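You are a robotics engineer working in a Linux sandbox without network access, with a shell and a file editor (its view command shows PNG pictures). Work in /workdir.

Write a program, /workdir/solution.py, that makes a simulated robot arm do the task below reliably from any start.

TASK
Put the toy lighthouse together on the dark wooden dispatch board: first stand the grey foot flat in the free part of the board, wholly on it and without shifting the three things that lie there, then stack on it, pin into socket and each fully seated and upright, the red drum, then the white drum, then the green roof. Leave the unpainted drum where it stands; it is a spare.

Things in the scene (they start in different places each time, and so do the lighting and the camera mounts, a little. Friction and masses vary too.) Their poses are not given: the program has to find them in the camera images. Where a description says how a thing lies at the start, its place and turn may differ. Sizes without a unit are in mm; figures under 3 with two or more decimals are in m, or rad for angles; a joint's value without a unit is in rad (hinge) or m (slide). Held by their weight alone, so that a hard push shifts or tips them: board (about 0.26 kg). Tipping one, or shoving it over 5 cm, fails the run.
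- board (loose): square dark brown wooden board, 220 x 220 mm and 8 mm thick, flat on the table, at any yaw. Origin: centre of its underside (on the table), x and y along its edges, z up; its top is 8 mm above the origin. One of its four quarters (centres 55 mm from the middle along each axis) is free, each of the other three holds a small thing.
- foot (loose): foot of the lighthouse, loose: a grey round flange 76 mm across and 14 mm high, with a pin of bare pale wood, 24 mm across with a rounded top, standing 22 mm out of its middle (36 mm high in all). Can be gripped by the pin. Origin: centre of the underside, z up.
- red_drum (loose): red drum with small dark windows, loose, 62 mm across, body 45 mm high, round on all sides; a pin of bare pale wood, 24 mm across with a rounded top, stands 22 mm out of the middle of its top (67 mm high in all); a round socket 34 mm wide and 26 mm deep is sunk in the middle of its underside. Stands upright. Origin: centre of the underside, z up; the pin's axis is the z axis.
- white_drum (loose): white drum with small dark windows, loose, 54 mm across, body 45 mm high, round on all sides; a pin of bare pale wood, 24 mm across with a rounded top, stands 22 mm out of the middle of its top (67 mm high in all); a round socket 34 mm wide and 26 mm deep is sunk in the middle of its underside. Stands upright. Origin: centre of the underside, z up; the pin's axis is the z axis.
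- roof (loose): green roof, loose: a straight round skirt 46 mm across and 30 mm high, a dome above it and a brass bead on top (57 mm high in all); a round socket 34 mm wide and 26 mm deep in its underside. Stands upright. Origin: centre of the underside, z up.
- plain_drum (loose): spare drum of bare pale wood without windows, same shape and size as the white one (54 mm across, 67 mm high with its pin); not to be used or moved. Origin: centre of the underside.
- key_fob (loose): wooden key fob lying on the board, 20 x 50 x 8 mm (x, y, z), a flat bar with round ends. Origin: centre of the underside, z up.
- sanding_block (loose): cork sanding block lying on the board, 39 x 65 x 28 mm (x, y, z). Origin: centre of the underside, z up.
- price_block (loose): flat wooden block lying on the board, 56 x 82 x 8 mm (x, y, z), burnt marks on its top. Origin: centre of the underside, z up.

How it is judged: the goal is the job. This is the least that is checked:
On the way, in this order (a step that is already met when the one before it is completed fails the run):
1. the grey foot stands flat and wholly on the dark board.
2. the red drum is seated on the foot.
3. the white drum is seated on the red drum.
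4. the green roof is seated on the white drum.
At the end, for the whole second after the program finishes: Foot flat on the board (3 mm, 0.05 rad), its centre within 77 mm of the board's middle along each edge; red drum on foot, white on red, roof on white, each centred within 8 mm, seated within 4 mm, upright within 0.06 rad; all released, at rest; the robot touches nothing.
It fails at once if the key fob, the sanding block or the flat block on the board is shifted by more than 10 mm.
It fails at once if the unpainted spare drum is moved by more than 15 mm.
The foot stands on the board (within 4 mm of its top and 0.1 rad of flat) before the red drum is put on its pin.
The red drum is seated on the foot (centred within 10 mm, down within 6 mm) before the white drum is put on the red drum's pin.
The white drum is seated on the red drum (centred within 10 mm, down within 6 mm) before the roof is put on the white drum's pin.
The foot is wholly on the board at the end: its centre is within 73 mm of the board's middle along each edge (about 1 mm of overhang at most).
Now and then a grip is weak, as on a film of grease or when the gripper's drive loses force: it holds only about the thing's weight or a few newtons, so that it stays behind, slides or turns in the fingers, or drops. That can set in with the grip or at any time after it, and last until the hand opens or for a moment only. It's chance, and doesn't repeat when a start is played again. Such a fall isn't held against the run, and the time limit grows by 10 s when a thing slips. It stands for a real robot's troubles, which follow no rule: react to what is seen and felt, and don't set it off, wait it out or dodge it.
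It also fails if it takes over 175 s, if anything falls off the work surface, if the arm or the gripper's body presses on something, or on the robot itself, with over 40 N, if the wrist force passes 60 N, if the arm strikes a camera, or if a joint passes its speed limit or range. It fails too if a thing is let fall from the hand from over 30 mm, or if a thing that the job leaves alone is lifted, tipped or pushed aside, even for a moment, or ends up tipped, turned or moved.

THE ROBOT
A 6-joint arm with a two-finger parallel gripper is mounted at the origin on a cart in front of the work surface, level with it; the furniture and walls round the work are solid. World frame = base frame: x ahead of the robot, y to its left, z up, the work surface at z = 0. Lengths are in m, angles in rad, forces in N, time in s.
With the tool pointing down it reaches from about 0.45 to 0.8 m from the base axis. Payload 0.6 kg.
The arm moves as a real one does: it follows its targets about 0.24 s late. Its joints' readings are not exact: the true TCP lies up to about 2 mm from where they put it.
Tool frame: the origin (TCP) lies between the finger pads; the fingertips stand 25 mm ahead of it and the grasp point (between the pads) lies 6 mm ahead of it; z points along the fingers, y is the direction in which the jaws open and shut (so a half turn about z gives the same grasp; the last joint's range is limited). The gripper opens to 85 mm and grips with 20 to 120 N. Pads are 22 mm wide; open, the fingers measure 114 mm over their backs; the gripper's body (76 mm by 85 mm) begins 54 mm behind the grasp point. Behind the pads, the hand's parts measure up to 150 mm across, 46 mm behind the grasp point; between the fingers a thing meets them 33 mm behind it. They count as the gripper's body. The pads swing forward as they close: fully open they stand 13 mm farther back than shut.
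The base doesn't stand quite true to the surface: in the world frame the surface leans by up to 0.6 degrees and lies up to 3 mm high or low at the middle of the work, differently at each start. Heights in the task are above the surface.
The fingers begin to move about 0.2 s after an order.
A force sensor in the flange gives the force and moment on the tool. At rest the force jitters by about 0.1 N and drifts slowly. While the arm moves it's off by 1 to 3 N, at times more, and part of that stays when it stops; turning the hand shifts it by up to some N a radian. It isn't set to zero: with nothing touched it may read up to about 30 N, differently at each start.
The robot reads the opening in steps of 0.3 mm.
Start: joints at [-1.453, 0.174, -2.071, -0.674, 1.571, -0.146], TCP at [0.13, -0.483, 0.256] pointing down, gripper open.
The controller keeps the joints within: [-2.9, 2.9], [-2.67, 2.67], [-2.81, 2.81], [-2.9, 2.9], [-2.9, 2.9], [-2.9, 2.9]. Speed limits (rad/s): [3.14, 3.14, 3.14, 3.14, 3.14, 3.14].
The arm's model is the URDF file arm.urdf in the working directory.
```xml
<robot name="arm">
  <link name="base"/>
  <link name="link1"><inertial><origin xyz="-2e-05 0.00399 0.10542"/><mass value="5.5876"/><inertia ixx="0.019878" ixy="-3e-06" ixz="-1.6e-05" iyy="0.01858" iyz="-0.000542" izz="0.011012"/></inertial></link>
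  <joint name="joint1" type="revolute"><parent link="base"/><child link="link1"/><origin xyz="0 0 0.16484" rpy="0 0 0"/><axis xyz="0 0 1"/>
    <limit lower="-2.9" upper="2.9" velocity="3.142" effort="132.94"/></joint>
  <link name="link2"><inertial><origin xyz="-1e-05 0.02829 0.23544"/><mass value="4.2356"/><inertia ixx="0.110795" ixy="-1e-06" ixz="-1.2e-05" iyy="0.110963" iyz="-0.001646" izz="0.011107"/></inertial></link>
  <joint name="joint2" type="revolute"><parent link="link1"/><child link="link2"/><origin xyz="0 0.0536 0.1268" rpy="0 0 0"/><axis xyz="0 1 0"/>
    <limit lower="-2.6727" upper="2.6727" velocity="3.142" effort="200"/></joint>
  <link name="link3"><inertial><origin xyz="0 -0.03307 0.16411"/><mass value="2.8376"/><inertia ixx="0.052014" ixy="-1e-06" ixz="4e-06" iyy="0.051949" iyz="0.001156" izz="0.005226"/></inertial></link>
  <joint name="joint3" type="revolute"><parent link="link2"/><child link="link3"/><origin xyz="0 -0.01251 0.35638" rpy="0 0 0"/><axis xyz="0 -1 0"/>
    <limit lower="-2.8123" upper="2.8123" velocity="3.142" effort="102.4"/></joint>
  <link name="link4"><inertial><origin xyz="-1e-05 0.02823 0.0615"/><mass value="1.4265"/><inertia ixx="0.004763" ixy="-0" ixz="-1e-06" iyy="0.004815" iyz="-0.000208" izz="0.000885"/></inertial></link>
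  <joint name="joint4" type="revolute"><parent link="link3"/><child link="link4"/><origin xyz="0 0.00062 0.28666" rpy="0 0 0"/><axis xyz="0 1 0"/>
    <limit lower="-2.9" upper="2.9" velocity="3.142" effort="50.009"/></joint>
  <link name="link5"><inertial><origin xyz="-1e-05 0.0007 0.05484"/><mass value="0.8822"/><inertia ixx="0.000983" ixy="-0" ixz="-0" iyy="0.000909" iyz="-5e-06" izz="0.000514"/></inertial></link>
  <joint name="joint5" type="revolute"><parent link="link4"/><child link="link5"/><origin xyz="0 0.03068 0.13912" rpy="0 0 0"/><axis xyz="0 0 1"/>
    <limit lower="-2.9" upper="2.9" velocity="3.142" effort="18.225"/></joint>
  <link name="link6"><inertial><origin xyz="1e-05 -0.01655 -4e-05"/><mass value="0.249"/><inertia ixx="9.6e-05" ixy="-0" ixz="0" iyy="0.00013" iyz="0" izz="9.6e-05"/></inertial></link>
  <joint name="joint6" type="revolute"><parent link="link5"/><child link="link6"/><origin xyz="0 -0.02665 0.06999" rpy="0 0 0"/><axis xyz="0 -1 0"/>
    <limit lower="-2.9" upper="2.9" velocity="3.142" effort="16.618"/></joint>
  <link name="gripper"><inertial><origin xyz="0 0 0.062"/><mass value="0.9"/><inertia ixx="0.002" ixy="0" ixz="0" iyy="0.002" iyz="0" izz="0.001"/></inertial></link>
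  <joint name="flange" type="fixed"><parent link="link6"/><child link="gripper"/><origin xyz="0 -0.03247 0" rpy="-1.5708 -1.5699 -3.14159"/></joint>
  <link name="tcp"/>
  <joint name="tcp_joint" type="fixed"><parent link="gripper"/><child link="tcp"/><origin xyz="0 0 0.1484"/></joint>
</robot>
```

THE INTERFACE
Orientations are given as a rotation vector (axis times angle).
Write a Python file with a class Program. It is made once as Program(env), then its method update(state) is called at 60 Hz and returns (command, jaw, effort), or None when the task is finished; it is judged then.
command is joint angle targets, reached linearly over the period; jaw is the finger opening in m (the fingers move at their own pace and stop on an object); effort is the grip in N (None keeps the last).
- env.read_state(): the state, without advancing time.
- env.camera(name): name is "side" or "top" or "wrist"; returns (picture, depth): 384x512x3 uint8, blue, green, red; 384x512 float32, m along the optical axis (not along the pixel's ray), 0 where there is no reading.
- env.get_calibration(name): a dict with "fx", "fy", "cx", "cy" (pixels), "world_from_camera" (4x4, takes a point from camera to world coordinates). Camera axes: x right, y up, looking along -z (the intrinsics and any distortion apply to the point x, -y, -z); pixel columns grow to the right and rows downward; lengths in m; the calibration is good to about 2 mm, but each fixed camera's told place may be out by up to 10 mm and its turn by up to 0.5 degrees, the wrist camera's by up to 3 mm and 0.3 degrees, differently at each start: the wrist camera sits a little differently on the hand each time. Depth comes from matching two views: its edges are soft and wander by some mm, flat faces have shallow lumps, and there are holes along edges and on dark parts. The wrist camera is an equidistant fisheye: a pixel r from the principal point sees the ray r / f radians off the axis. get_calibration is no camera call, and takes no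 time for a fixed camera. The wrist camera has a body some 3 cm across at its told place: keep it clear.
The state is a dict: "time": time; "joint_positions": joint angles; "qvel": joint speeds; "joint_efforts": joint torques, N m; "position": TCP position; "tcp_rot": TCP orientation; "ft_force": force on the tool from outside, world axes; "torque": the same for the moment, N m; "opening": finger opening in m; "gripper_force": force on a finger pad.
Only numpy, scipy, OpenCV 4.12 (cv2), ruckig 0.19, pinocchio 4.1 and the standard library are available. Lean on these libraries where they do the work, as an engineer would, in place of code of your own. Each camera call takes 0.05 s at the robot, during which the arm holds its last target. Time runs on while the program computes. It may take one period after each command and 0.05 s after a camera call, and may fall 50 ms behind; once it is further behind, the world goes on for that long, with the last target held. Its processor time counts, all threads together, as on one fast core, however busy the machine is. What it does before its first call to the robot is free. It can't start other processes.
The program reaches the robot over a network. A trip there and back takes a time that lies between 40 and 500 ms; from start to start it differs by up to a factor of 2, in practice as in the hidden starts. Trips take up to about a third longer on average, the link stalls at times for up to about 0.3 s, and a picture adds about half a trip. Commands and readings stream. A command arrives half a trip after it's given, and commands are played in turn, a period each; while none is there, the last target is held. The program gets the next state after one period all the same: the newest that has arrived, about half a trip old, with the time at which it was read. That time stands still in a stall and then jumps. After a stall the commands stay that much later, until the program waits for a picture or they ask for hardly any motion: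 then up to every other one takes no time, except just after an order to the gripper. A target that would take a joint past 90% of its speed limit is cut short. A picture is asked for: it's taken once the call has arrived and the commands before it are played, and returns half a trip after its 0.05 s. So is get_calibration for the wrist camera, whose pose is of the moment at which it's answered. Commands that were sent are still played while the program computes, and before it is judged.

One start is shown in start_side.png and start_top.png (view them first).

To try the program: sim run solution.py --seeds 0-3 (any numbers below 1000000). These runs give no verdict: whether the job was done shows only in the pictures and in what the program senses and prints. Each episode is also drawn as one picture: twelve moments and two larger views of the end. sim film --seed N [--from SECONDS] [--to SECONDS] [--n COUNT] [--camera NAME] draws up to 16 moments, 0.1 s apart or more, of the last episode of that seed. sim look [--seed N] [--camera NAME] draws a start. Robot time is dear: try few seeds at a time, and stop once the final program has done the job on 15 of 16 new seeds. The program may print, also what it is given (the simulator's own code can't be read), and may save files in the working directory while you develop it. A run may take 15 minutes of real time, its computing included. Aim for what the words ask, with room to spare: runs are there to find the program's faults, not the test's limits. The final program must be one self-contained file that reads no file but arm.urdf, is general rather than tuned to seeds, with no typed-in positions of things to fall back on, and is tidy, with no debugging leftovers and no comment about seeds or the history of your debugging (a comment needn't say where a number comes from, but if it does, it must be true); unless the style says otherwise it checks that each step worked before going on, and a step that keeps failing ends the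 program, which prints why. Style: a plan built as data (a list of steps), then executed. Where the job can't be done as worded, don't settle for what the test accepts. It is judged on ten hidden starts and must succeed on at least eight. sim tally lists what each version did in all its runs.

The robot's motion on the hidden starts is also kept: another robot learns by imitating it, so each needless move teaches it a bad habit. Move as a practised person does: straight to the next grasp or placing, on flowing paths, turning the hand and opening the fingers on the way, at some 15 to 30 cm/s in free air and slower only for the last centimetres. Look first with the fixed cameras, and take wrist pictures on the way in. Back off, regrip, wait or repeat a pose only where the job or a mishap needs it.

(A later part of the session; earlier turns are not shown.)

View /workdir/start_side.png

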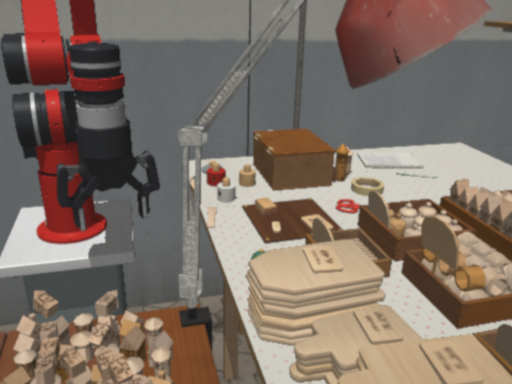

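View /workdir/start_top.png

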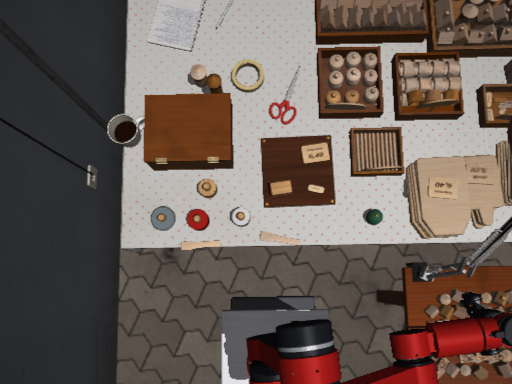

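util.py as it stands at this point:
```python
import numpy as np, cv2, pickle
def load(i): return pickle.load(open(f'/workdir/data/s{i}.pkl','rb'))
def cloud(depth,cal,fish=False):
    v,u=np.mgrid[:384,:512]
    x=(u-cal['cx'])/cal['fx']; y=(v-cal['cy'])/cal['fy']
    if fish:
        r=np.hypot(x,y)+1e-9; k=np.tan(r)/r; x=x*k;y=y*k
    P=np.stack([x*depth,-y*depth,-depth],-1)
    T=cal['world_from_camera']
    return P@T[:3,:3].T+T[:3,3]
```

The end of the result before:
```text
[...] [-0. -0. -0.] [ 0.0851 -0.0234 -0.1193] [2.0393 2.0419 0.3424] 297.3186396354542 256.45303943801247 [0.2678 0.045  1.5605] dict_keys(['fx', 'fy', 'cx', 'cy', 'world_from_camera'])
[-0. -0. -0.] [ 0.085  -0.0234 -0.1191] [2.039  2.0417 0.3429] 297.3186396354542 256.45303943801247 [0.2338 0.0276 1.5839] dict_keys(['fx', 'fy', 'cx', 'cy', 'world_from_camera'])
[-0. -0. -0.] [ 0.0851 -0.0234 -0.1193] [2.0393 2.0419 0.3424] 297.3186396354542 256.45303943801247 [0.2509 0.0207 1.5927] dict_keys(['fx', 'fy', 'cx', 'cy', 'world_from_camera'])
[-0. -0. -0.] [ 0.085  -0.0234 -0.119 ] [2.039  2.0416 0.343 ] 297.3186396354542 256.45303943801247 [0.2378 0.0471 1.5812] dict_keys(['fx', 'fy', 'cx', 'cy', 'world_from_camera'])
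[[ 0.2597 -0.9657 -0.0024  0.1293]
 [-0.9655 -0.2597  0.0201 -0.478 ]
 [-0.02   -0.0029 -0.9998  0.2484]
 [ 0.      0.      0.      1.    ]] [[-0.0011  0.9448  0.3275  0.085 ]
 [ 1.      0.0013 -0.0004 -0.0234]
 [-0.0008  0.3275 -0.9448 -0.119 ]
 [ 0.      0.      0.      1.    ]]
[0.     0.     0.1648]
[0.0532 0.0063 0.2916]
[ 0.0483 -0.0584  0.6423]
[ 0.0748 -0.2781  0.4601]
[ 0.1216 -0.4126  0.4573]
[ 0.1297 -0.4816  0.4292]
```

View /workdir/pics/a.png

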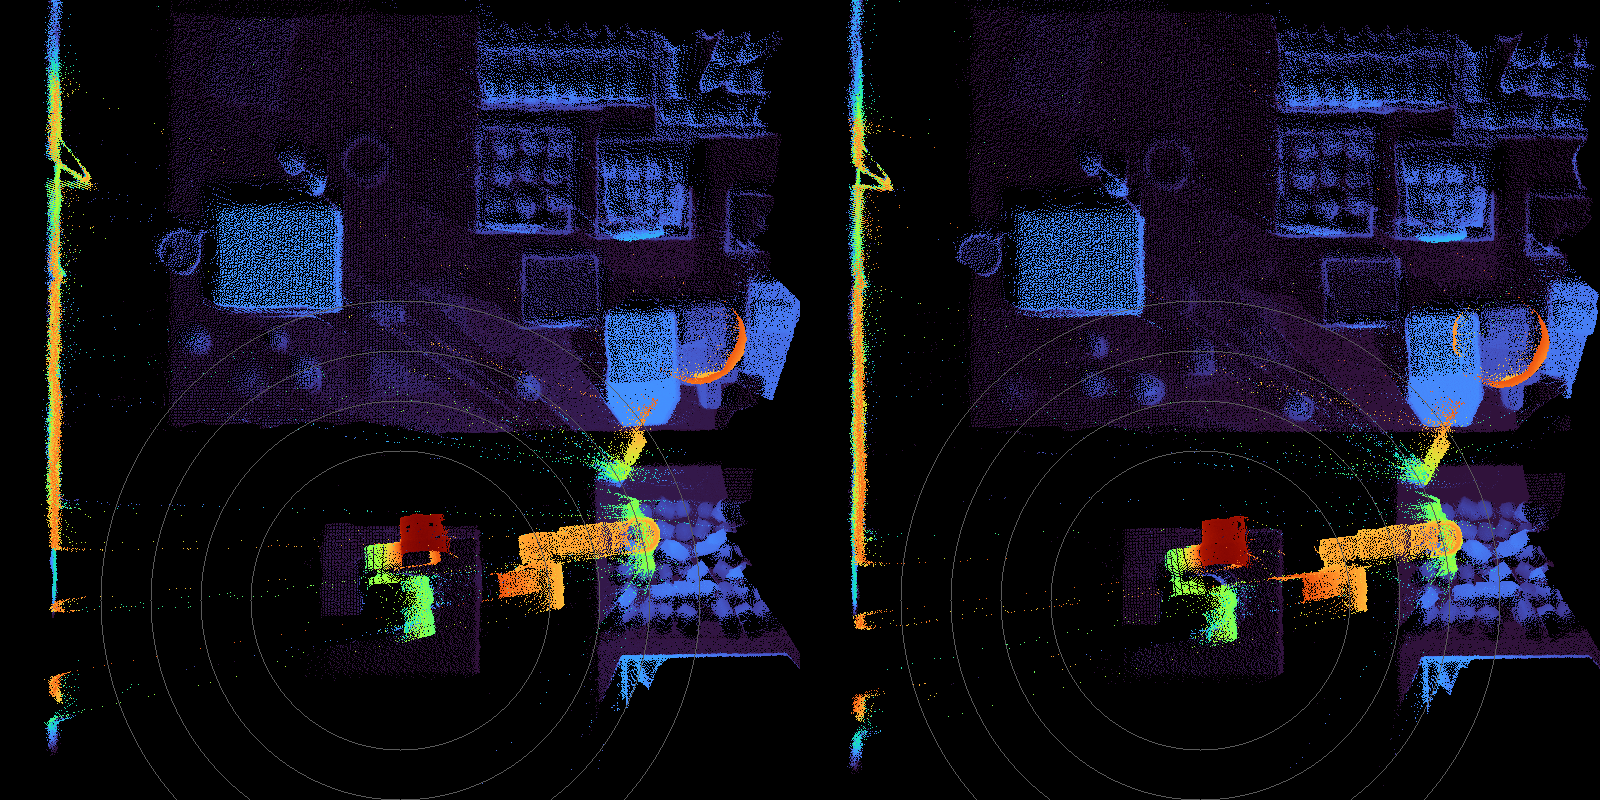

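```bash
cd /workdir; cat > exp1.py <<'E'
import numpy as np, pickle, time, pinocchio as pin
class Program:
    def __init__(s, env):
        s.env=env; s.m=pin.buildModelFromUrdf('arm.urdf'); s.d=s.m.createData(); s.f=s.m.getFrameId('tcp')
        s.g=s.run(); s.log=[]; s.pics=[]; s.jaw=0.085
    def ik(s,p,yaw):
        c,n=np.cos(yaw),np.sin(yaw); T=pin.SE3(np.array([[c,n,0],[n,-c,0],[0,0,-1.]]),np.array(p,float)); q=s.q.copy()
        for _ in range(4):
            pin.framesForwardKinematics(s.m,s.d,q); e=pin.log6(s.d.oMf[s.f].actInv(T)).vector
            q=q+np.linalg.solve(pin.computeFrameJacobian(s.m,s.d,q,s.f),e)
        return q
    def update(s,st):
        s.st=st
        try: next(s.g)
        except StopIteration:
            pickle.dump((s.log,s.pics),open('/workdir/data/exp1.pkl','wb')); return None
        s.log.append((st,s.q.copy(),s.x.copy(),s.jaw))
        return s.q,s.jaw,40
    def go(s,pts,T):
        P=np.array([s.x]+pts,float); n=int(T*60)
        for i in range(1,n+1):
            t=i/n; u=t**3*(10-15*t+6*t*t); Q=P
            while len(Q)>1: Q=Q[:-1]*(1-u)+Q[1:]*u
            s.x=Q[0]; s.q=s.ik(s.x[:3],s.x[3]); yield
    def wait(s,T):
        for i in range(int(T*60)): yield
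    def pic(s,c='wrist'):
        a=s.env.read_state(); im=s.env.camera(c); b=s.env.read_state(); cal=s.env.get_calibration(c)
        s.pics.append((c,im,cal,a,b,len(s.log)))
    def run(s):
        s.q=s.st['joint_positions'].copy(); s.x=np.r_[s.st['position'],-1.308]
        s.pic('top')
        yield from s.go([[0.10,-0.30,0.26,-1.3],[0.2,-0.24,0.26,-0.8],[0.40,-0.1,0.24,0],[0.45,0.08,0.18,0]],3.5)
        yield from s.wait(1.0); s.pic()
        yield from s.go([[0.44,0.30,0.13,0.3]],1.4)
        yield from s.wait(1.0); s.pic()
        yield from s.go([[0.45,0.18,0.14,0.3]],0.9)
        s.pic()
        yield from s.wait(1.0); s.pic()
        yield from s.go([[0.45,0.18,0.20,0.3]],0.6)
        yield from s.wait(1.0)
        s.jaw=0.0
        yield from s.wait(1.5); s.pic()
        s.jaw=0.05
        yield from s.go([[0.45,0.18,0.14,1.5]],1.3)
        yield from s.wait(1.0); s.pic()
        yield from s.go([[0.45,0.18,0.12,1.5]],1.0)
        yield from s.wait(1.0)
E
sim run exp1.py --seeds 0-0
```

```text
seed 0: ran (19.92 s, 0.05 s of it while the program computed)
  peaks (forces smoothed over 0.04 s; joint_speed as a share of its limit): {'wrist_N': 0.94, 'joint_speed': 0.5}
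seed 0 drawn, picture: /workdir/pics/film_17_0.png
1 run
```

View /workdir/pics/film_17_0.png

```bash
cd /workdir; python3 -c "import matplotlib" ; cat > t2.py <<'E'
from util import *
import pinocchio as pin
np.set_printoptions(precision=4,suppress=True,linewidth=170)
log,pics=pickle.load(open('data/exp1.pkl','rb'))
for i,(st,q,x,jaw) in enumerate(log):
    if i%9==0: print(i,'%.3f'%st['time'],x[:3],(st['position']-x[:3])*1000,(st['joint_positions']-q)*1000,st['ft_force'].round(1),jaw,st['opening'])
m=pin.buildModelFromUrdf('arm.urdf'); dd=m.createData(); f=m.getFrameId('tcp')
for c,im,cal,a,b,n in pics:
    pin.framesForwardKinematics(m,dd,b['joint_positions']); T=dd.oMf[f].homogeneous
    print(c,n,a['time'],b['time'],log[n][0]['time'],(np.linalg.inv(T)@cal['world_from_camera'])[:3,3])
ims=[p[1][0] for p in pics[1:]]
cv2.imwrite('pics/a.png',np.vstack([np.hstack(ims[:3]),np.hstack(ims[3:6])]))
E
python3 t2.py
```

View /workdir/pics/a.png

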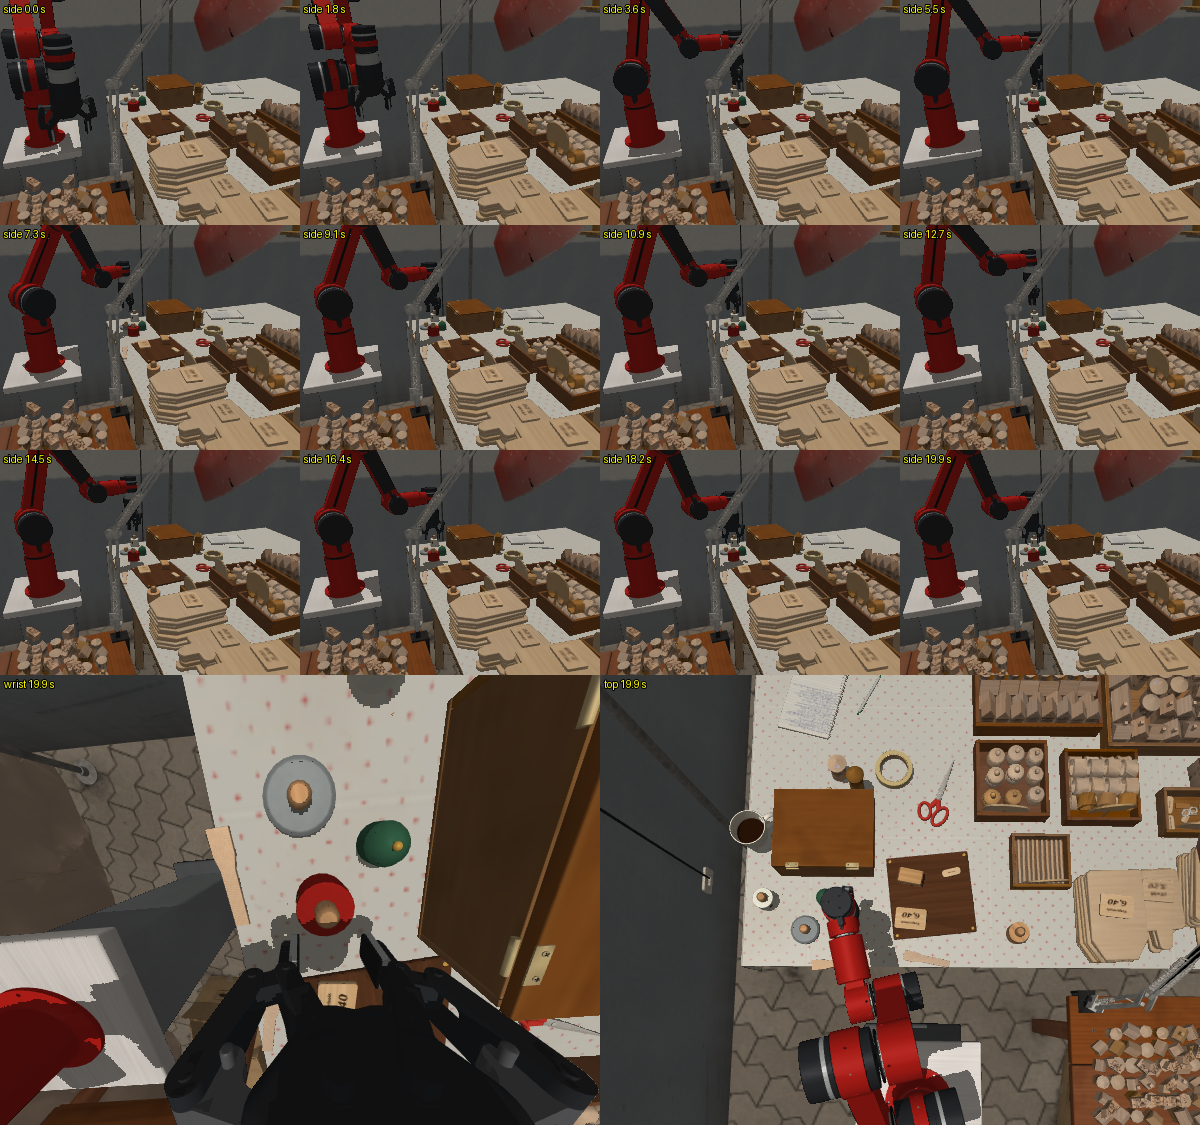

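```text
0 0.000 [ 0.1293 -0.478   0.2484] [ 0.0001 -0.0008 -0.    ] [-0.0059  1.7958 21.4097 39.8654  0.0133 -0.0424] [ 2.7  5.  -8.3] 0.085 0.08533
9 0.267 [ 0.1292 -0.4772  0.2484] [ 0.0993 -0.5261 -0.3244] [ 0.0677  3.8711 23.2986 40.4195  0.0177  0.0696] [ 2.5  4.9 -8.9] 0.085 0.08533
18 0.475 [ 0.1286 -0.4734  0.2487] [ 0.7211 -4.276  -0.9833] [ 0.4306 13.9866 26.2861 25.8491  0.0266  0.6738] [ 2.8  4.8 -9.1] 0.085 0.08533
27 0.600 [ 0.1274 -0.4645  0.2493] [  1.8563 -12.4086  -2.4946] [ 0.8076 37.459  44.5287 16.1807  0.0181  2.4763] [ 2.5  4.9 -8.9] 0.085 0.085065
36 0.767 [ 0.1258 -0.4497  0.2502] [  3.2076 -25.6848  -2.4309] [ 0.3777 71.1222 79.1836 11.4453  0.0035  6.6746] [ 2.1  4.8 -8.5] 0.085 0.085065
45 0.908 [ 0.1248 -0.4291  0.2514] [  3.5821 -41.4638  -2.8937] [ -2.9602 113.8555 120.9676   8.5459   0.0161  14.0494] [ 2.7  4.4 -9.2] 0.085 0.085065
54 1.050 [ 0.126  -0.4034  0.2528] [  1.2341 -57.8682  -3.3385] [-13.3241 160.0149 159.081   -0.4783   0.0095  25.9569] [ 2.5  4.6 -8.8] 0.085 0.085065
63 1.225 [ 0.131  -0.374   0.2541] [ -5.7522 -69.0912  -3.0957] [-35.5691 192.6862 174.0378 -18.8218  -0.0348  40.2436] [ 2.7  4.5 -8.8] 0.085 0.085065
72 1.375 [ 0.1417 -0.342   0.255 ] [-16.5487 -79.8601  -2.0674] [-72.8254 221.3337 178.6145 -44.7045  -0.0338  54.9487] [ 2.2  5.6 -9.7] 0.085 0.085065
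81 1.500 [ 0.1593 -0.3081  0.255 ] [-32.2299 -92.2824  -0.5648] [-132.7885  245.3115  177.5793  -70.657    -0.0622   66.2902] [ 2.1  5.7 -8.9] 0.085 0.085065
90 1.667 [ 0.1844 -0.2728  0.254 ] [-49.9719 -95.019    2.1803] [-208.2468  219.9767  144.5208  -79.0602   -0.0686   59.8361] [ 2.   4.5 -8.7] 0.085 0.085065
99 1.792 [ 0.2163 -0.236   0.2514] [ -71.5372 -105.3325    5.4994] [-309.1005  179.2934  119.5543  -63.9632   -0.0885   43.5193] [ 0.   5.5 -9.4] 0.085 0.085065
108 1.958 [ 0.2529 -0.1976  0.2472] [ -87.095  -106.5657    9.6609] [-391.3786   74.0335   74.2825   -4.9792   -0.0832    9.6737] [ 1.   4.  -8.9] 0.085 0.085065
117 2.108 [ 0.2918 -0.1578  0.2411] [ -99.552  -111.5433   14.1454] [-455.717   -47.7029   32.6862   74.2521   -0.07    -21.9186] [-0.7  5.2 -8.5] 0.085 0.085065
126 2.258 [ 0.3296 -0.1171  0.2335] [-105.3099 -115.7171   18.3936] [-479.946  -165.325   -10.893   149.2942   -0.0356  -46.3575] [-1.   5.3 -7.9] 0.085 0.085065
135 2.425 [ 0.3638 -0.0769  0.2247] [ -98.929  -114.2794   22.8455] [-444.4602 -245.6099  -53.0418  185.095     0.0273  -59.8379] [-2.6  4.4 -9.7] 0.085 0.085065
144 2.567 [ 0.3922 -0.0386  0.2152] [ -92.4678 -115.0917   25.6321] [-407.5751 -283.2581  -88.3118  190.4422    0.0125  -72.8956] [-3.4  3.2 -8.4] 0.085 0.085065
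153 2.725 [ 0.414  -0.0039  0.2058] [ -76.0456 -107.7795   27.4463] [-338.8184 -272.0954 -104.7531  162.975     0.0568  -84.9425] [ -3.2   3.7 -10.4] 0.085 0.085065
162 2.875 [0.4294 0.0255 0.1973] [-59.4313 -97.6797  27.3647] [-276.1678 -240.0858 -106.1058  130.4593    0.0903  -97.2828] [-4.   1.7 -8.9] 0.085 0.085065
171 3.025 [0.4395 0.0486 0.1902] [-43.0748 -83.2724  25.1023] [-215.9413 -195.942   -94.4165   98.73      0.1043 -103.1565] [-4.9  0.7 -7.1] 0.085 0.085065
180 3.175 [0.4454 0.0649 0.185 ] [-28.9457 -65.9086  21.0379] [-160.3759 -148.7513  -75.1677   71.322     0.1218  -97.8305] [-5.4  1.4 -9.5] 0.085 0.085065
189 3.325 [0.4485 0.0746 0.1818] [-17.9561 -47.4509  15.8759] [-110.6254 -103.8915  -53.6123   48.396     0.14    -80.7254] [-4.2  0.5 -9.2] 0.085 0.085065
198 3.450 [0.4497 0.079  0.1803] [-11.3372 -33.1848  11.5209] [-75.5861 -71.693  -37.1808  32.8737   0.1276 -61.3694] [-5.5  1.4 -8.1] 0.085 0.085065
207 3.617 [0.45 0.08 0.18] [ -5.0453 -16.3781   5.9126] [-36.6812 -35.0447 -18.0776  15.8734   0.1262 -32.0806] [-5.6  1.  -9.6] 0.085 0.085065
216 3.750 [0.45 0.08 0.18] [-2.2762 -7.7279  2.7735] [-17.2007 -16.3243  -8.4596   7.4453   0.109  -15.5291] [-5.4  1.3 -9.3] 0.085 0.085065
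225 3.917 [0.45 0.08 0.18] [-0.6787 -2.4874  0.9181] [-5.5329 -5.2129 -2.6721  2.312   0.0775 -4.9802] [-5.4  1.3 -9.3] 0.085 0.085065
234 4.067 [0.45 0.08 0.18] [-0.1753 -0.8871  0.3789] [-1.9816 -1.8448 -0.8627  0.7051  0.0461 -1.5755] [-5.6  1.3 -8.2] 0.085 0.085065
243 4.217 [0.45 0.08 0.18] [-0.0328 -0.3499  0.1784] [-0.7865 -0.7216 -0.2907  0.2113  0.0263 -0.4705] [-5.1  1.2 -8.5] 0.085 0.085065
252 4.375 [0.45 0.08 0.18] [ 0.001  -0.136   0.0759] [-0.3133 -0.2672 -0.0917  0.0581  0.0252 -0.1278] [-5.3  1.1 -8.8] 0.085 0.085065
261 4.500 [0.45 0.08 0.18] [ 0.0095 -0.0655  0.0428] [-0.1622 -0.1255 -0.0343  0.0083  0.0355 -0.0507] [-5.3  1.1 -8.8] 0.085 0.085065
270 4.675 [0.45 0.08 0.18] [-0.0022 -0.0133  0.0119] [-0.0448 -0.0476 -0.0146  0.0208  0.0329 -0.0005] [-5.5  1.2 -9.1] 0.085 0.085065
279 5.133 [0.4499 0.0831 0.1793] [ 0.136  -3.0762  0.6995] [-6.8277 -3.1722 -0.4728  2.7034  0.0202 -2.6206] [-5.6  0.9 -8.8] 0.085 0.085065
288 5.292 [0.4492 0.0976 0.176 ] [  0.7984 -17.5067   3.9812] [-38.7212 -18.501   -3.6554  14.8444   0.0035 -14.8244] [-5.5  0.9 -8.7] 0.085 0.085065
297 5.408 [0.4479 0.1262 0.1695] [  2.1315 -44.8678  10.2684] [-98.5738 -49.783  -14.6951  34.781   -0.0718 -37.2048] [-5.6  1.  -9. ] 0.085 0.085065
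306 5.583 [0.4461 0.1657 0.1605] [  3.6465 -74.2902  17.0095] [-160.7378  -87.8762  -38.8178   48.5153   -0.1687  -59.0853] [-5.8  0.1 -8.2] 0.085 0.085065
315 5.742 [0.4441 0.2095 0.1506] [  4.9291 -95.4695  21.7834] [-200.9609 -120.1412  -74.0414   45.818    -0.1285  -70.586 ] [-5.  -0.4 -7.7] 0.085 0.085065
324 5.883 [0.4423 0.2499 0.1414] [   5.8287 -104.9951   23.9176] [-212.8591 -138.3645 -108.7848   29.6382   -0.0687  -69.7765] [-5.5 -1.2 -7.4] 0.085 0.085065
333 6.042 [0.4409 0.2799 0.1346] [  5.6549 -93.0828  21.0927] [-180.4737 -126.5726 -119.6126    7.6571    0.0268  -54.1191] [-5.  -0.5 -8.1] 0.085 0.085065
342 6.183 [0.4402 0.296  0.1309] [  4.5427 -70.9378  15.8397] [-132.4021  -97.896  -103.9547   -4.7208    0.095   -36.6534] [-6.3 -0.4 -7.8] 0.085 0.085065
351 6.325 [0.44 0.3  0.13] [  2.6975 -41.9765   8.9865] [-76.1834 -57.8235 -66.5421  -7.0842   0.1842 -20.109 ] [-6.9 -1.  -7.8] 0.085 0.085065
360 6.492 [0.44 0.3  0.13] [  0.9484 -15.8172   3.0715] [-28.0945 -21.1986 -26.7888  -4.829    0.2033  -7.5043] [-6.8 -0.3 -9.7] 0.085 0.085065
369 6.642 [0.44 0.3  0.13] [ 0.3173 -5.3467  0.9291] [-9.4325 -6.9038 -9.2557 -2.0224  0.1256 -2.5153] [-5.9 -0.9 -8.6] 0.085 0.085065
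378 6.775 [0.44 0.3  0.13] [ 0.2765 -2.1289  0.433 ] [-3.8768 -2.6737 -3.4442 -0.899   0.0628 -0.8765] [-6.2 -1.2 -8.9] 0.085 0.085065
387 6.942 [0.44 0.3  0.13] [ 0.2313 -0.7878  0.2281] [-1.545  -0.9644 -1.0371 -0.3351  0.031  -0.2126] [-6.2 -0.9 -8.7] 0.085 0.085065
396 7.083 [0.44 0.3  0.13] [ 0.1409 -0.3615  0.1157] [-0.743  -0.4188 -0.406  -0.1531  0.0261 -0.0529] [-5.9 -1.1 -9. ] 0.085 0.085065
405 7.233 [0.44 0.3  0.13] [ 0.0768 -0.1514  0.063 ] [-0.3331 -0.1856 -0.143  -0.0645  0.0279 -0.0099] [-6.  -0.9 -8.7] 0.085 0.085065
414 7.383 [0.44 0.3  0.13] [ 0.0199 -0.0425  0.0176] [-0.1007 -0.0552 -0.0468 -0.0209  0.0294  0.0071] [-5.9 -1.3 -8.8] 0.085 0.085065
423 7.908 [0.4405 0.2943 0.1305] [-0.4788  5.6696 -0.4751] [10.0614  5.5214  9.9417  4.4276  0.0221 10.0644] [-6.  -1.2 -8.9] 0.085 0.085065
432 8.058 [0.4424 0.2714 0.1324] [-2.3679 28.5582 -2.3743] [51.6575 27.1392 48.12   20.9591 -0.0718 51.6678] [-5.9 -1.1 -9. ] 0.085 0.085065
441 8.225 [0.4453 0.2358 0.1353] [-5.3785 61.1827 -5.7225] [114.1213  56.583   95.657   40.697    0.0801 112.5909] [-6.4 -0.2 -8.4] 0.085 0.085065
450 8.367 [0.4482 0.202  0.1382] [-6.7711 81.0107 -7.081 ] [155.9324  70.107  114.0292  44.6871   0.1241 154.2169] [-6.5 -1.  -9.1] 0.085 0.085065
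459 8.525 [0.4497 0.1831 0.1397] [-5.1785 70.5628 -5.862 ] [139.6218  57.4548  89.928   32.6345  -0.0221 139.3278] [-6.4  0.4 -9.4] 0.085 0.085065
468 8.658 [0.45 0.18 0.14] [-2.5973 44.8301 -3.521 ] [90.1393 35.2876 54.3822 18.8657 -0.3372 91.2366] [-6.  -2.7 -9.8] 0.085 0.085065
477 9.175 [0.45 0.18 0.14] [-0.0326  1.35   -0.064 ] [ 2.91    0.9596  1.5902  0.5515 -0.3568  2.5358] [-6.1 -0.9 -8.6] 0.085 0.085065
486 9.333 [0.45 0.18 0.14] [-0.0528  0.5341 -0.0379] [ 1.2535  0.3639  0.5357  0.171  -0.3324  0.6702] [-5.9 -0.7 -8.7] 0.085 0.085065
495 9.450 [0.45 0.18 0.14] [-0.0414  0.2952 -0.0262] [ 0.6939  0.1962  0.2623  0.0791 -0.1728  0.2489] [-6.  -0.7 -8.8] 0.085 0.085065
504 9.633 [0.45 0.18 0.14] [-0.0116  0.1007  0.0003] [ 0.2503  0.0492  0.0894  0.023  -0.0934  0.0485] [-5.9 -0.7 -8.8] 0.085 0.085065
513 9.783 [0.45 0.18 0.14] [-0.0114  0.0349 -0.0096] [ 0.0915  0.0278  0.0262  0.0224 -0.0356  0.0067] [-6.1 -1.  -8.9] 0.085 0.085065
522 9.933 [0.45 0.18 0.14] [0.0013 0.0113 0.    ] [ 0.0315  0.0103  0.018   0.0041 -0.022  -0.0018] [-6.2 -0.9 -8.8] 0.085 0.085065
531 10.400 [0.45   0.18   0.1407] [-0.0005 -0.0014 -0.6894] [-0.0029  2.3439 -0.5077 -2.8562 -0.0003 -0.003 ] [-6.1 -0.9 -8.7] 0.085 0.085065
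540 10.558 [0.45   0.18   0.1552] [ -0.0009   0.0056 -15.1584] [  0.0079  50.5935 -12.344  -62.9398   0.0082   0.0079] [-6.2 -0.8 -8.5] 0.085 0.085065
549 10.708 [0.45   0.18   0.1821] [ -0.2511  -0.0924 -41.2129] [  -0.0693  131.5094  -41.0702 -172.2412    0.0024   -0.0002] [-5.7 -1.1 -8.7] 0.085 0.085065
558 10.858 [0.45   0.18   0.1987] [ -0.88    -0.2705 -50.1359] [  -0.1177  151.7848  -56.8523 -205.6991   -0.0291   -0.0033] [-6.3 -1.4 -9.6] 0.085 0.085065
567 10.992 [0.45 0.18 0.2 ] [ -0.4204  -0.1318 -35.1946] [  -0.0624  103.7395  -42.7927 -144.5874   -0.0123    0.0111] [-6.2 -1.  -9.6] 0.085 0.085065
576 11.150 [0.45 0.18 0.2 ] [  0.5168   0.1359 -13.5398] [  0.0264  40.4142 -19.0305 -62.1621   0.0066  -0.    ] [-6.5 -0.9 -8.9] 0.085 0.085065
585 11.317 [0.45 0.18 0.2 ] [-0.0211 -0.0058 -3.636 ] [ -0.0047  10.4185  -6.7729 -18.8396   0.0063   0.0109] [-6.4 -1.3 -8.8] 0.085 0.085065
594 11.467 [0.45 0.18 0.2 ] [-0.356  -0.1102 -1.6345] [-0.0527  3.6658 -2.8389 -5.7804 -0.0042 -0.0071] [-6.2 -1.  -9.4] 0.085 0.085065
603 11.600 [0.45 0.18 0.2 ] [-0.2774 -0.0925 -0.8696] [-0.056   1.6642 -1.2838 -2.0074 -0.0002 -0.0054] [-6.2 -0.9 -9. ] 0.085 0.085065
612 11.767 [0.45 0.18 0.2 ] [-0.1534 -0.0505 -0.3984] [-0.0349  0.6733 -0.4842 -0.5255  0.0117  0.0074] [-6.  -1.1 -9. ] 0.085 0.085065
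621 11.900 [0.45 0.18 0.2 ] [-0.0799 -0.0426 -0.2042] [-0.0446  0.3242 -0.2289 -0.186  -0.0096  0.0003] [-5.7 -1.  -9.2] 0.085 0.085065
630 12.058 [0.45 0.18 0.2 ] [-0.0409 -0.0164 -0.0844] [-0.0159  0.1163 -0.1015 -0.0488  0.0042 -0.0029] [-5.6 -0.8 -9. ] 0.0 0.085065
639 12.208 [0.45 0.18 0.2 ] [-0.0164 -0.0249 -0.0379] [-0.0406  0.0415 -0.0547 -0.0143 -0.0059 -0.0025] [-6.1 -1.  -8.9] 0.0 0.085065
648 12.358 [0.45 0.18 0.2 ] [ 0.0095 -0.0148 -0.0011] [-0.0364  0.011   0.0014 -0.0174  0.0036 -0.0013] [-5.7 -1.  -9.3] 0.0 0.076055
657 12.517 [0.45 0.18 0.2 ] [ 0.0103 -0.0115  0.0028] [-0.0227  0.0074  0.0041 -0.0226 -0.0135  0.0099] [-5.7 -0.9 -9.3] 0.0 0.05353
666 12.650 [0.45 0.18 0.2 ] [ 0.0141 -0.0167  0.0037] [-0.045   0.0067  0.0074 -0.0196  0.0093 -0.0035] [-5.8 -0.8 -8.9] 0.0 0.033125
675 12.808 [0.45 0.18 0.2 ] [ 0.0156 -0.0089  0.0096] [-0.0277  0.0023  0.0139 -0.0258  0.0044 -0.0115] [-5.5 -0.4 -9. ] 0.0 0.00795
684 12.967 [0.45 0.18 0.2 ] [ 0.0103 -0.0105  0.0026] [-0.0236  0.0081  0.0046 -0.0223 -0.0069 -0.0114] [-5.8 -1.  -8.8] 0.0 0.0
693 13.117 [0.45 0.18 0.2 ] [ 0.0061 -0.021  -0.0085] [-0.0464  0.0167 -0.0045 -0.0062  0.0011 -0.007 ] [-5.7 -0.9 -9. ] 0.0 0.0
702 13.258 [0.45 0.18 0.2 ] [ 0.0089 -0.0172 -0.0053] [-0.0386  0.0175  0.0097  0.0031 -0.0018 -0.0084] [-5.6 -0.9 -9. ] 0.0 0.0
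711 13.417 [0.45 0.18 0.2 ] [ 0.0101 -0.0232 -0.0049] [-0.0532  0.0142  0.0012 -0.0069  0.002  -0.0066] [-5.9 -0.9 -9. ] 0.0 0.0
720 13.908 [0.45   0.18   0.1996] [ 0.0078 -0.0174  0.377 ] [-0.0363 -1.0479  0.5316  1.5735 -0.0071  7.5431] [-5.9 -0.9 -8.7] 0.05 0.0
729 14.067 [0.45   0.18   0.1963] [ 0.0101 -0.0187  3.7149] [ -0.0388 -10.423    5.204   15.6239  -0.0097  74.2476] [-6.  -0.8 -8.9] 0.05 0.0
738 14.208 [0.45   0.18   0.1885] [ 0.0119 -0.0143 11.4743] [ -0.0345 -32.7167  15.5366  48.2005  -0.0014 221.952 ] [-6.  -1.  -8.8] 0.05 0.00954
747 14.375 [0.45   0.18   0.1771] [ 0.8875  0.2113 21.2891] [ -0.0059 -59.9155  27.2593  83.9885   0.0269 394.5716] [-6.1 -2.  -8.1] 0.05 0.03445
756 14.517 [0.45   0.18   0.1643] [ 0.9299  0.2125 28.4744] [ -0.0164 -83.7883  33.8518 114.6204   0.0102 539.8661] [-5.9 -1.6 -8. ] 0.05 0.049819999999999996
765 14.658 [0.45   0.18   0.1526] [ 1.1014  0.2481 32.0556] [ -0.0199 -97.57    34.9098 129.2991  -0.0033 611.0617] [-6.7 -3.6 -8.4] 0.05 0.050085
774 14.817 [0.45   0.18   0.1444] [ 1.2004  0.2678 28.3229] [ -0.0232 -88.625   28.3674 114.2006  -0.0125 540.9025] [-6.  -4.7 -8. ] 0.05 0.050085
783 14.958 [0.45   0.18   0.1406] [ 1.2299  0.2691 20.9177] [ -0.0452 -66.2828  20.1233  84.1185   0.0125 398.3955] [-5.2 -6.6 -8. ] 0.05 0.050085
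792 15.117 [0.45 0.18 0.14] [ 1.1751  0.2544 11.0059] [ -0.0439 -34.38    11.2305  43.822    0.0005 205.4393] [-3.7 -7.2 -8.5] 0.05 0.050085
801 15.267 [0.45 0.18 0.14] [1.1518 0.243  4.8056] [ -0.0579 -13.8229   6.1908  18.3231   0.005   82.9143] [-2.9 -8.1 -8.9] 0.05 0.050085
810 15.417 [0.45 0.18 0.14] [1.2178 0.2616 2.2014] [-0.048  -4.773   4.0572  6.6834 -0.0031 27.5821] [-3.  -8.6 -8.3] 0.05 0.050085
819 15.550 [0.45 0.18 0.14] [0.7505 0.1557 1.0935] [-0.0393 -1.9754  2.1135  2.5564 -0.0052  9.6558] [-2.6 -9.  -9. ] 0.05 0.050085
828 15.725 [0.45 0.18 0.14] [0.3479 0.0604 0.4441] [-0.0384 -0.6769  0.8472  0.7313 -0.0112  2.3038] [-2.  -8.4 -8.5] 0.05 0.050085
837 15.875 [0.45 0.18 0.14] [0.1735 0.022  0.2089] [-0.0395 -0.2919  0.385   0.2625  0.0034  0.6431] [-2.3 -8.3 -8.4] 0.05 0.050085
846 16.017 [0.45 0.18 0.14] [0.092  0.0041 0.1015] [-0.035  -0.1285  0.1909  0.103  -0.0015  0.1775] [-2.3 -8.2 -8.6] 0.05 0.050085
855 16.533 [0.45   0.18   0.1399] [ 0.0091 -0.0198  0.0577] [-0.0418 -0.192   0.0419  0.2285 -0.0064 -0.0045] [-2.6 -8.3 -8.4] 0.05 0.050085
864 16.683 [0.45   0.18   0.1386] [ 0.014  -0.0136  1.4378] [-0.0355 -4.8797  1.0348  5.8947  0.0027 -0.0037] [-2.5 -8.1 -8.8] 0.05 0.050085
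873 16.833 [0.45   0.18   0.1348] [ 0.0477 -0.0082  5.1868] [ -0.0379 -17.6268   3.5725  21.0367  -0.0037   0.0081] [-2.4 -8.1 -8.6] 0.05 0.050085
882 16.975 [0.45   0.18   0.1294] [0.1102 0.0119 9.7471] [ -0.0302 -33.264    6.3302  39.1693   0.0038  -0.0131] [-2.5 -8.5 -8.4] 0.05 0.050085
891 17.133 [0.45   0.18   0.1242] [ 0.1128  0.0182 11.9454] [ -0.0166 -41.2261   7.2356  48.1218  -0.0005   0.0024] [-2.5 -8.3 -7.8] 0.05 0.050085
900 17.275 [0.45   0.18   0.1209] [ 0.0617  0.0061 10.9017] [ -0.0148 -38.1188   6.2134  44.3502  -0.0053  -0.0081] [-2.1 -8.5 -8.5] 0.05 0.050085
909 17.433 [0.45 0.18 0.12] [ 0.0072 -0.0246  6.5377] [ -0.0526 -23.2338   3.6672  27.3076  -0.0021  -0.0086] [-2.6 -8.7 -9.1] 0.05 0.050085
918 17.583 [0.45 0.18 0.12] [-0.0209 -0.0287  2.7465] [-0.0462 -9.983   1.6288 12.0927 -0.0053  0.0089] [-2.5 -8.3 -9. ] 0.05 0.050085
927 17.708 [0.45 0.18 0.12] [ 0.0126 -0.0239  1.111 ] [-0.0516 -4.0499  0.7396  5.0311 -0.0071 -0.0098] [-2.9 -8.5 -8.8] 0.05 0.050085
936 17.883 [0.45 0.18 0.12] [0.088  0.0072 0.3939] [-0.0247 -1.1808  0.2965  1.2476 -0.0063 -0.012 ] [-2.7 -8.1 -8.6] 0.05 0.050085
945 18.033 [0.45 0.18 0.12] [ 0.0812 -0.001   0.1991] [-0.0423 -0.4832  0.1387  0.3543  0.0035 -0.0011] [-2.4 -8.3 -8.3] 0.05 0.050085
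954 18.158 [0.45 0.18 0.12] [ 0.0489 -0.0061  0.1051] [-0.0365 -0.2365  0.0618  0.1277  0.0017  0.0065] [-2.4 -8.3 -8.4] 0.05 0.050085
963 18.333 [0.45 0.18 0.12] [ 0.0212 -0.0068  0.0369] [-0.0242 -0.0757  0.0215  0.0281  0.0005  0.0077] [-2.2 -8.5 -8.6] 0.05 0.050085
top 0 0.0 0.1667 0.0 [-0.4971 -0.2661 -1.3102]
wrist 270 4.675 4.8667 4.675 [ 0.085  -0.0234 -0.1192]
wrist 414 7.3833 7.6417 7.3833 [ 0.085  -0.0234 -0.1192]
wrist 468 8.6583 8.9167 8.6583 [ 0.0837 -0.0191 -0.1194]
wrist 528 10.025 10.25 10.025 [ 0.085  -0.0234 -0.1192]
wrist 714 13.4667 13.6667 13.4667 [ 0.085  -0.0234 -0.1192]
wrist 852 16.125 16.3333 16.125 [ 0.085  -0.0234 -0.1192]
Traceback (most recent call last):
  File "<string>", line 1, in <module>
    import matplotlib
ModuleNotFoundError: No module named 'matplotlib'
```

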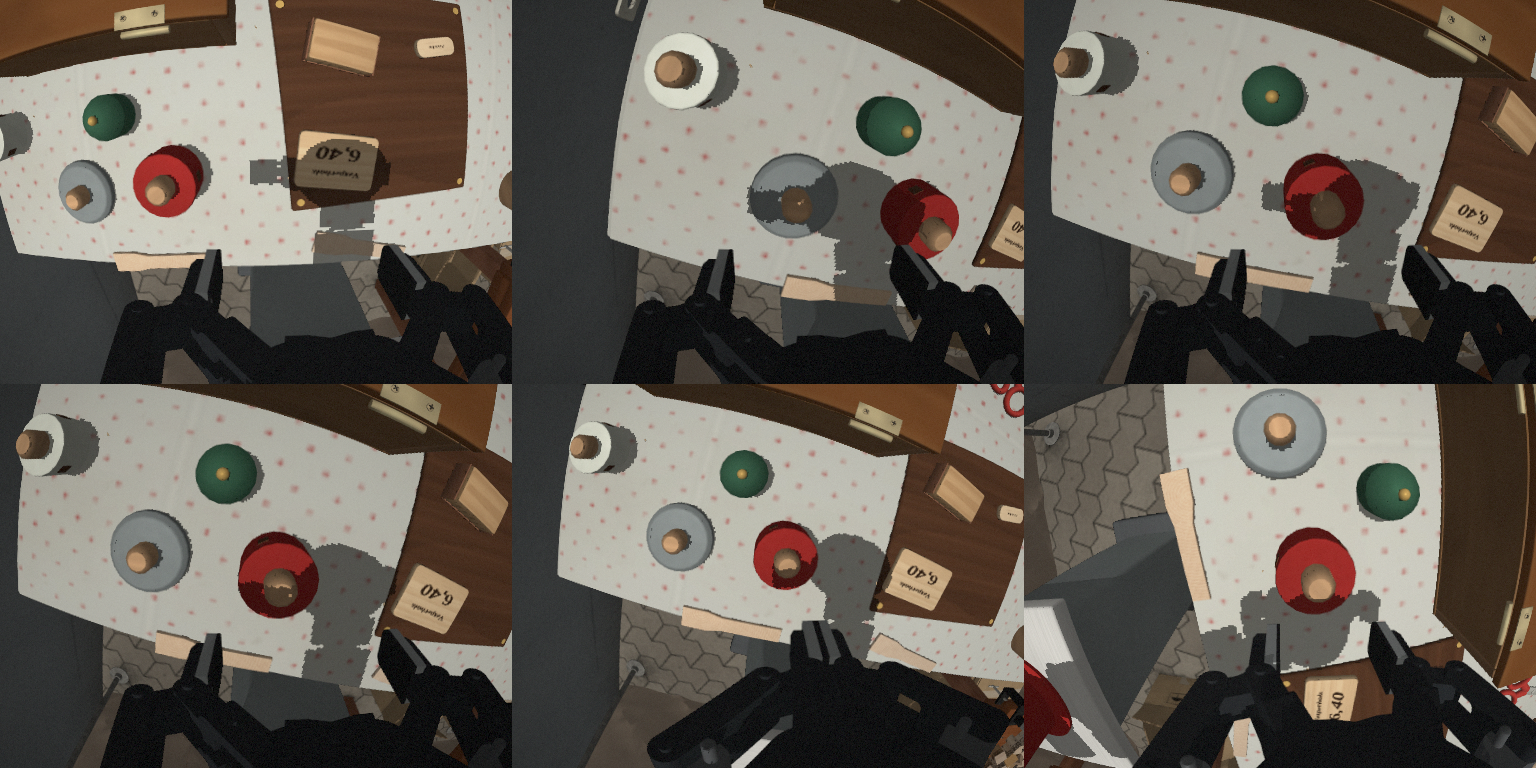

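```bash
cd /workdir; cat > t3.py <<'E'
from util import *
from scipy.optimize import least_squares
from scipy.signal import lfilter
np.set_printoptions(precision=4,suppress=True,linewidth=170)
log,pics=pickle.load(open('data/exp1.pkl','rb'))
T=np.array([l[0]['time'] for l in log]); Y=np.array([l[0]['joint_positions'] for l in log]); U=np.array([l[1] for l in log])
def sim(u,t1,t2):
    tt=np.arange(0,len(u)/60+1,1/600); x=np.interp(tt,np.arange(len(u))/60,u)-u[0]
    for t in (t1,t2):
        a=np.exp(-1/600/abs(t)); x=lfilter([1-a],[1,-a],x)
    return tt,x+u[0]
for a,b,js in [(271,414,(0,1,2)),(529,700,(1,3)),(715,852,(1,3,5)),(30,270,(0,1,2,3,5))]:
    for j in js:
        def res(p):
            tt,x=sim(U[a:b,j],p[0],p[1]); return (np.interp(T[a+40:b]-T[a+40]+40/60-p[2],tt,x)-Y[a+40:b,j])*1000
        r=least_squares(res,[0.12,0.05,0.15]); print(a,j,r.x,np.std(r.fun),abs(r.fun).max())
rows=[]
for k in (2,4,6):
    c,(im,dep),cal,_,_,_=pics[k]
    z=cloud(dep,cal,True)[...,2]
    c1=cv2.applyColorMap(np.clip((z+0.01)/0.09*255,0,255).astype(np.uint8),cv2.COLORMAP_TURBO); c1[dep==0]=0
    c2=cv2.applyColorMap(np.clip((z+0.005)/0.01*255,0,255).astype(np.uint8),cv2.COLORMAP_TURBO); c2[dep==0]=0
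    rows.append(np.hstack([im,c1,c2]))
cv2.imwrite('pics/a.png',np.vstack(rows))
im=pics[2][1][0]
cv2.imwrite('pics/b.png',np.hstack([cv2.resize(im[20:130,120:250],None,fx=5,fy=5,interpolation=cv2.INTER_CUBIC),cv2.resize(pics[1][1][0][130:240,50:220],None,fx=5,fy=5,interpolation=cv2.INTER_CUBIC)]))
E
python3 t3.py
```

View /workdir/pics/a.png

View /workdir/pics/b.png

```text
271 0 [0.1305 0.0217 0.2394] 0.3998587789316575 0.7342567874689121
271 1 [0.1259 0.0104 0.2525] 0.2694351184088582 0.5140005232947553
271 2 [0.1305 0.0495 0.2123] 0.09137336396914943 0.24531026298646452
529 1 [0.127  0.0128 0.276 ] 0.22224240630539915 0.6467408612272907
529 3 [0.0917 0.1121 0.2135] 0.03942322999059254 0.12381470520061999
715 1 [0.1336 0.0495 0.2138] 0.26432722419889776 0.8389486021593284
715 3 [0.1096 0.1096 0.1758] 0.3269022504220903 1.331228183588884
715 5 [0.1062 0.1062 0.1781] 2.3046071331300375 9.090751607857438
30 0 [0.1373 0.0001 0.2909] 0.30158930112254717 1.0477473283612149
30 1 [ 0.1196 -0.      0.3102] 1.7607281747225818 5.86478401568899
30 2 [0.1206 0.0004 0.3067] 0.5841769690538711 1.831607780861777
30 3 [0.085  0.1126 0.2306] 0.603851508343148 1.6782901554044383
30 5 [0.0716 0.1188 0.2398] 0.19069087907388785 0.644599308605498
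```

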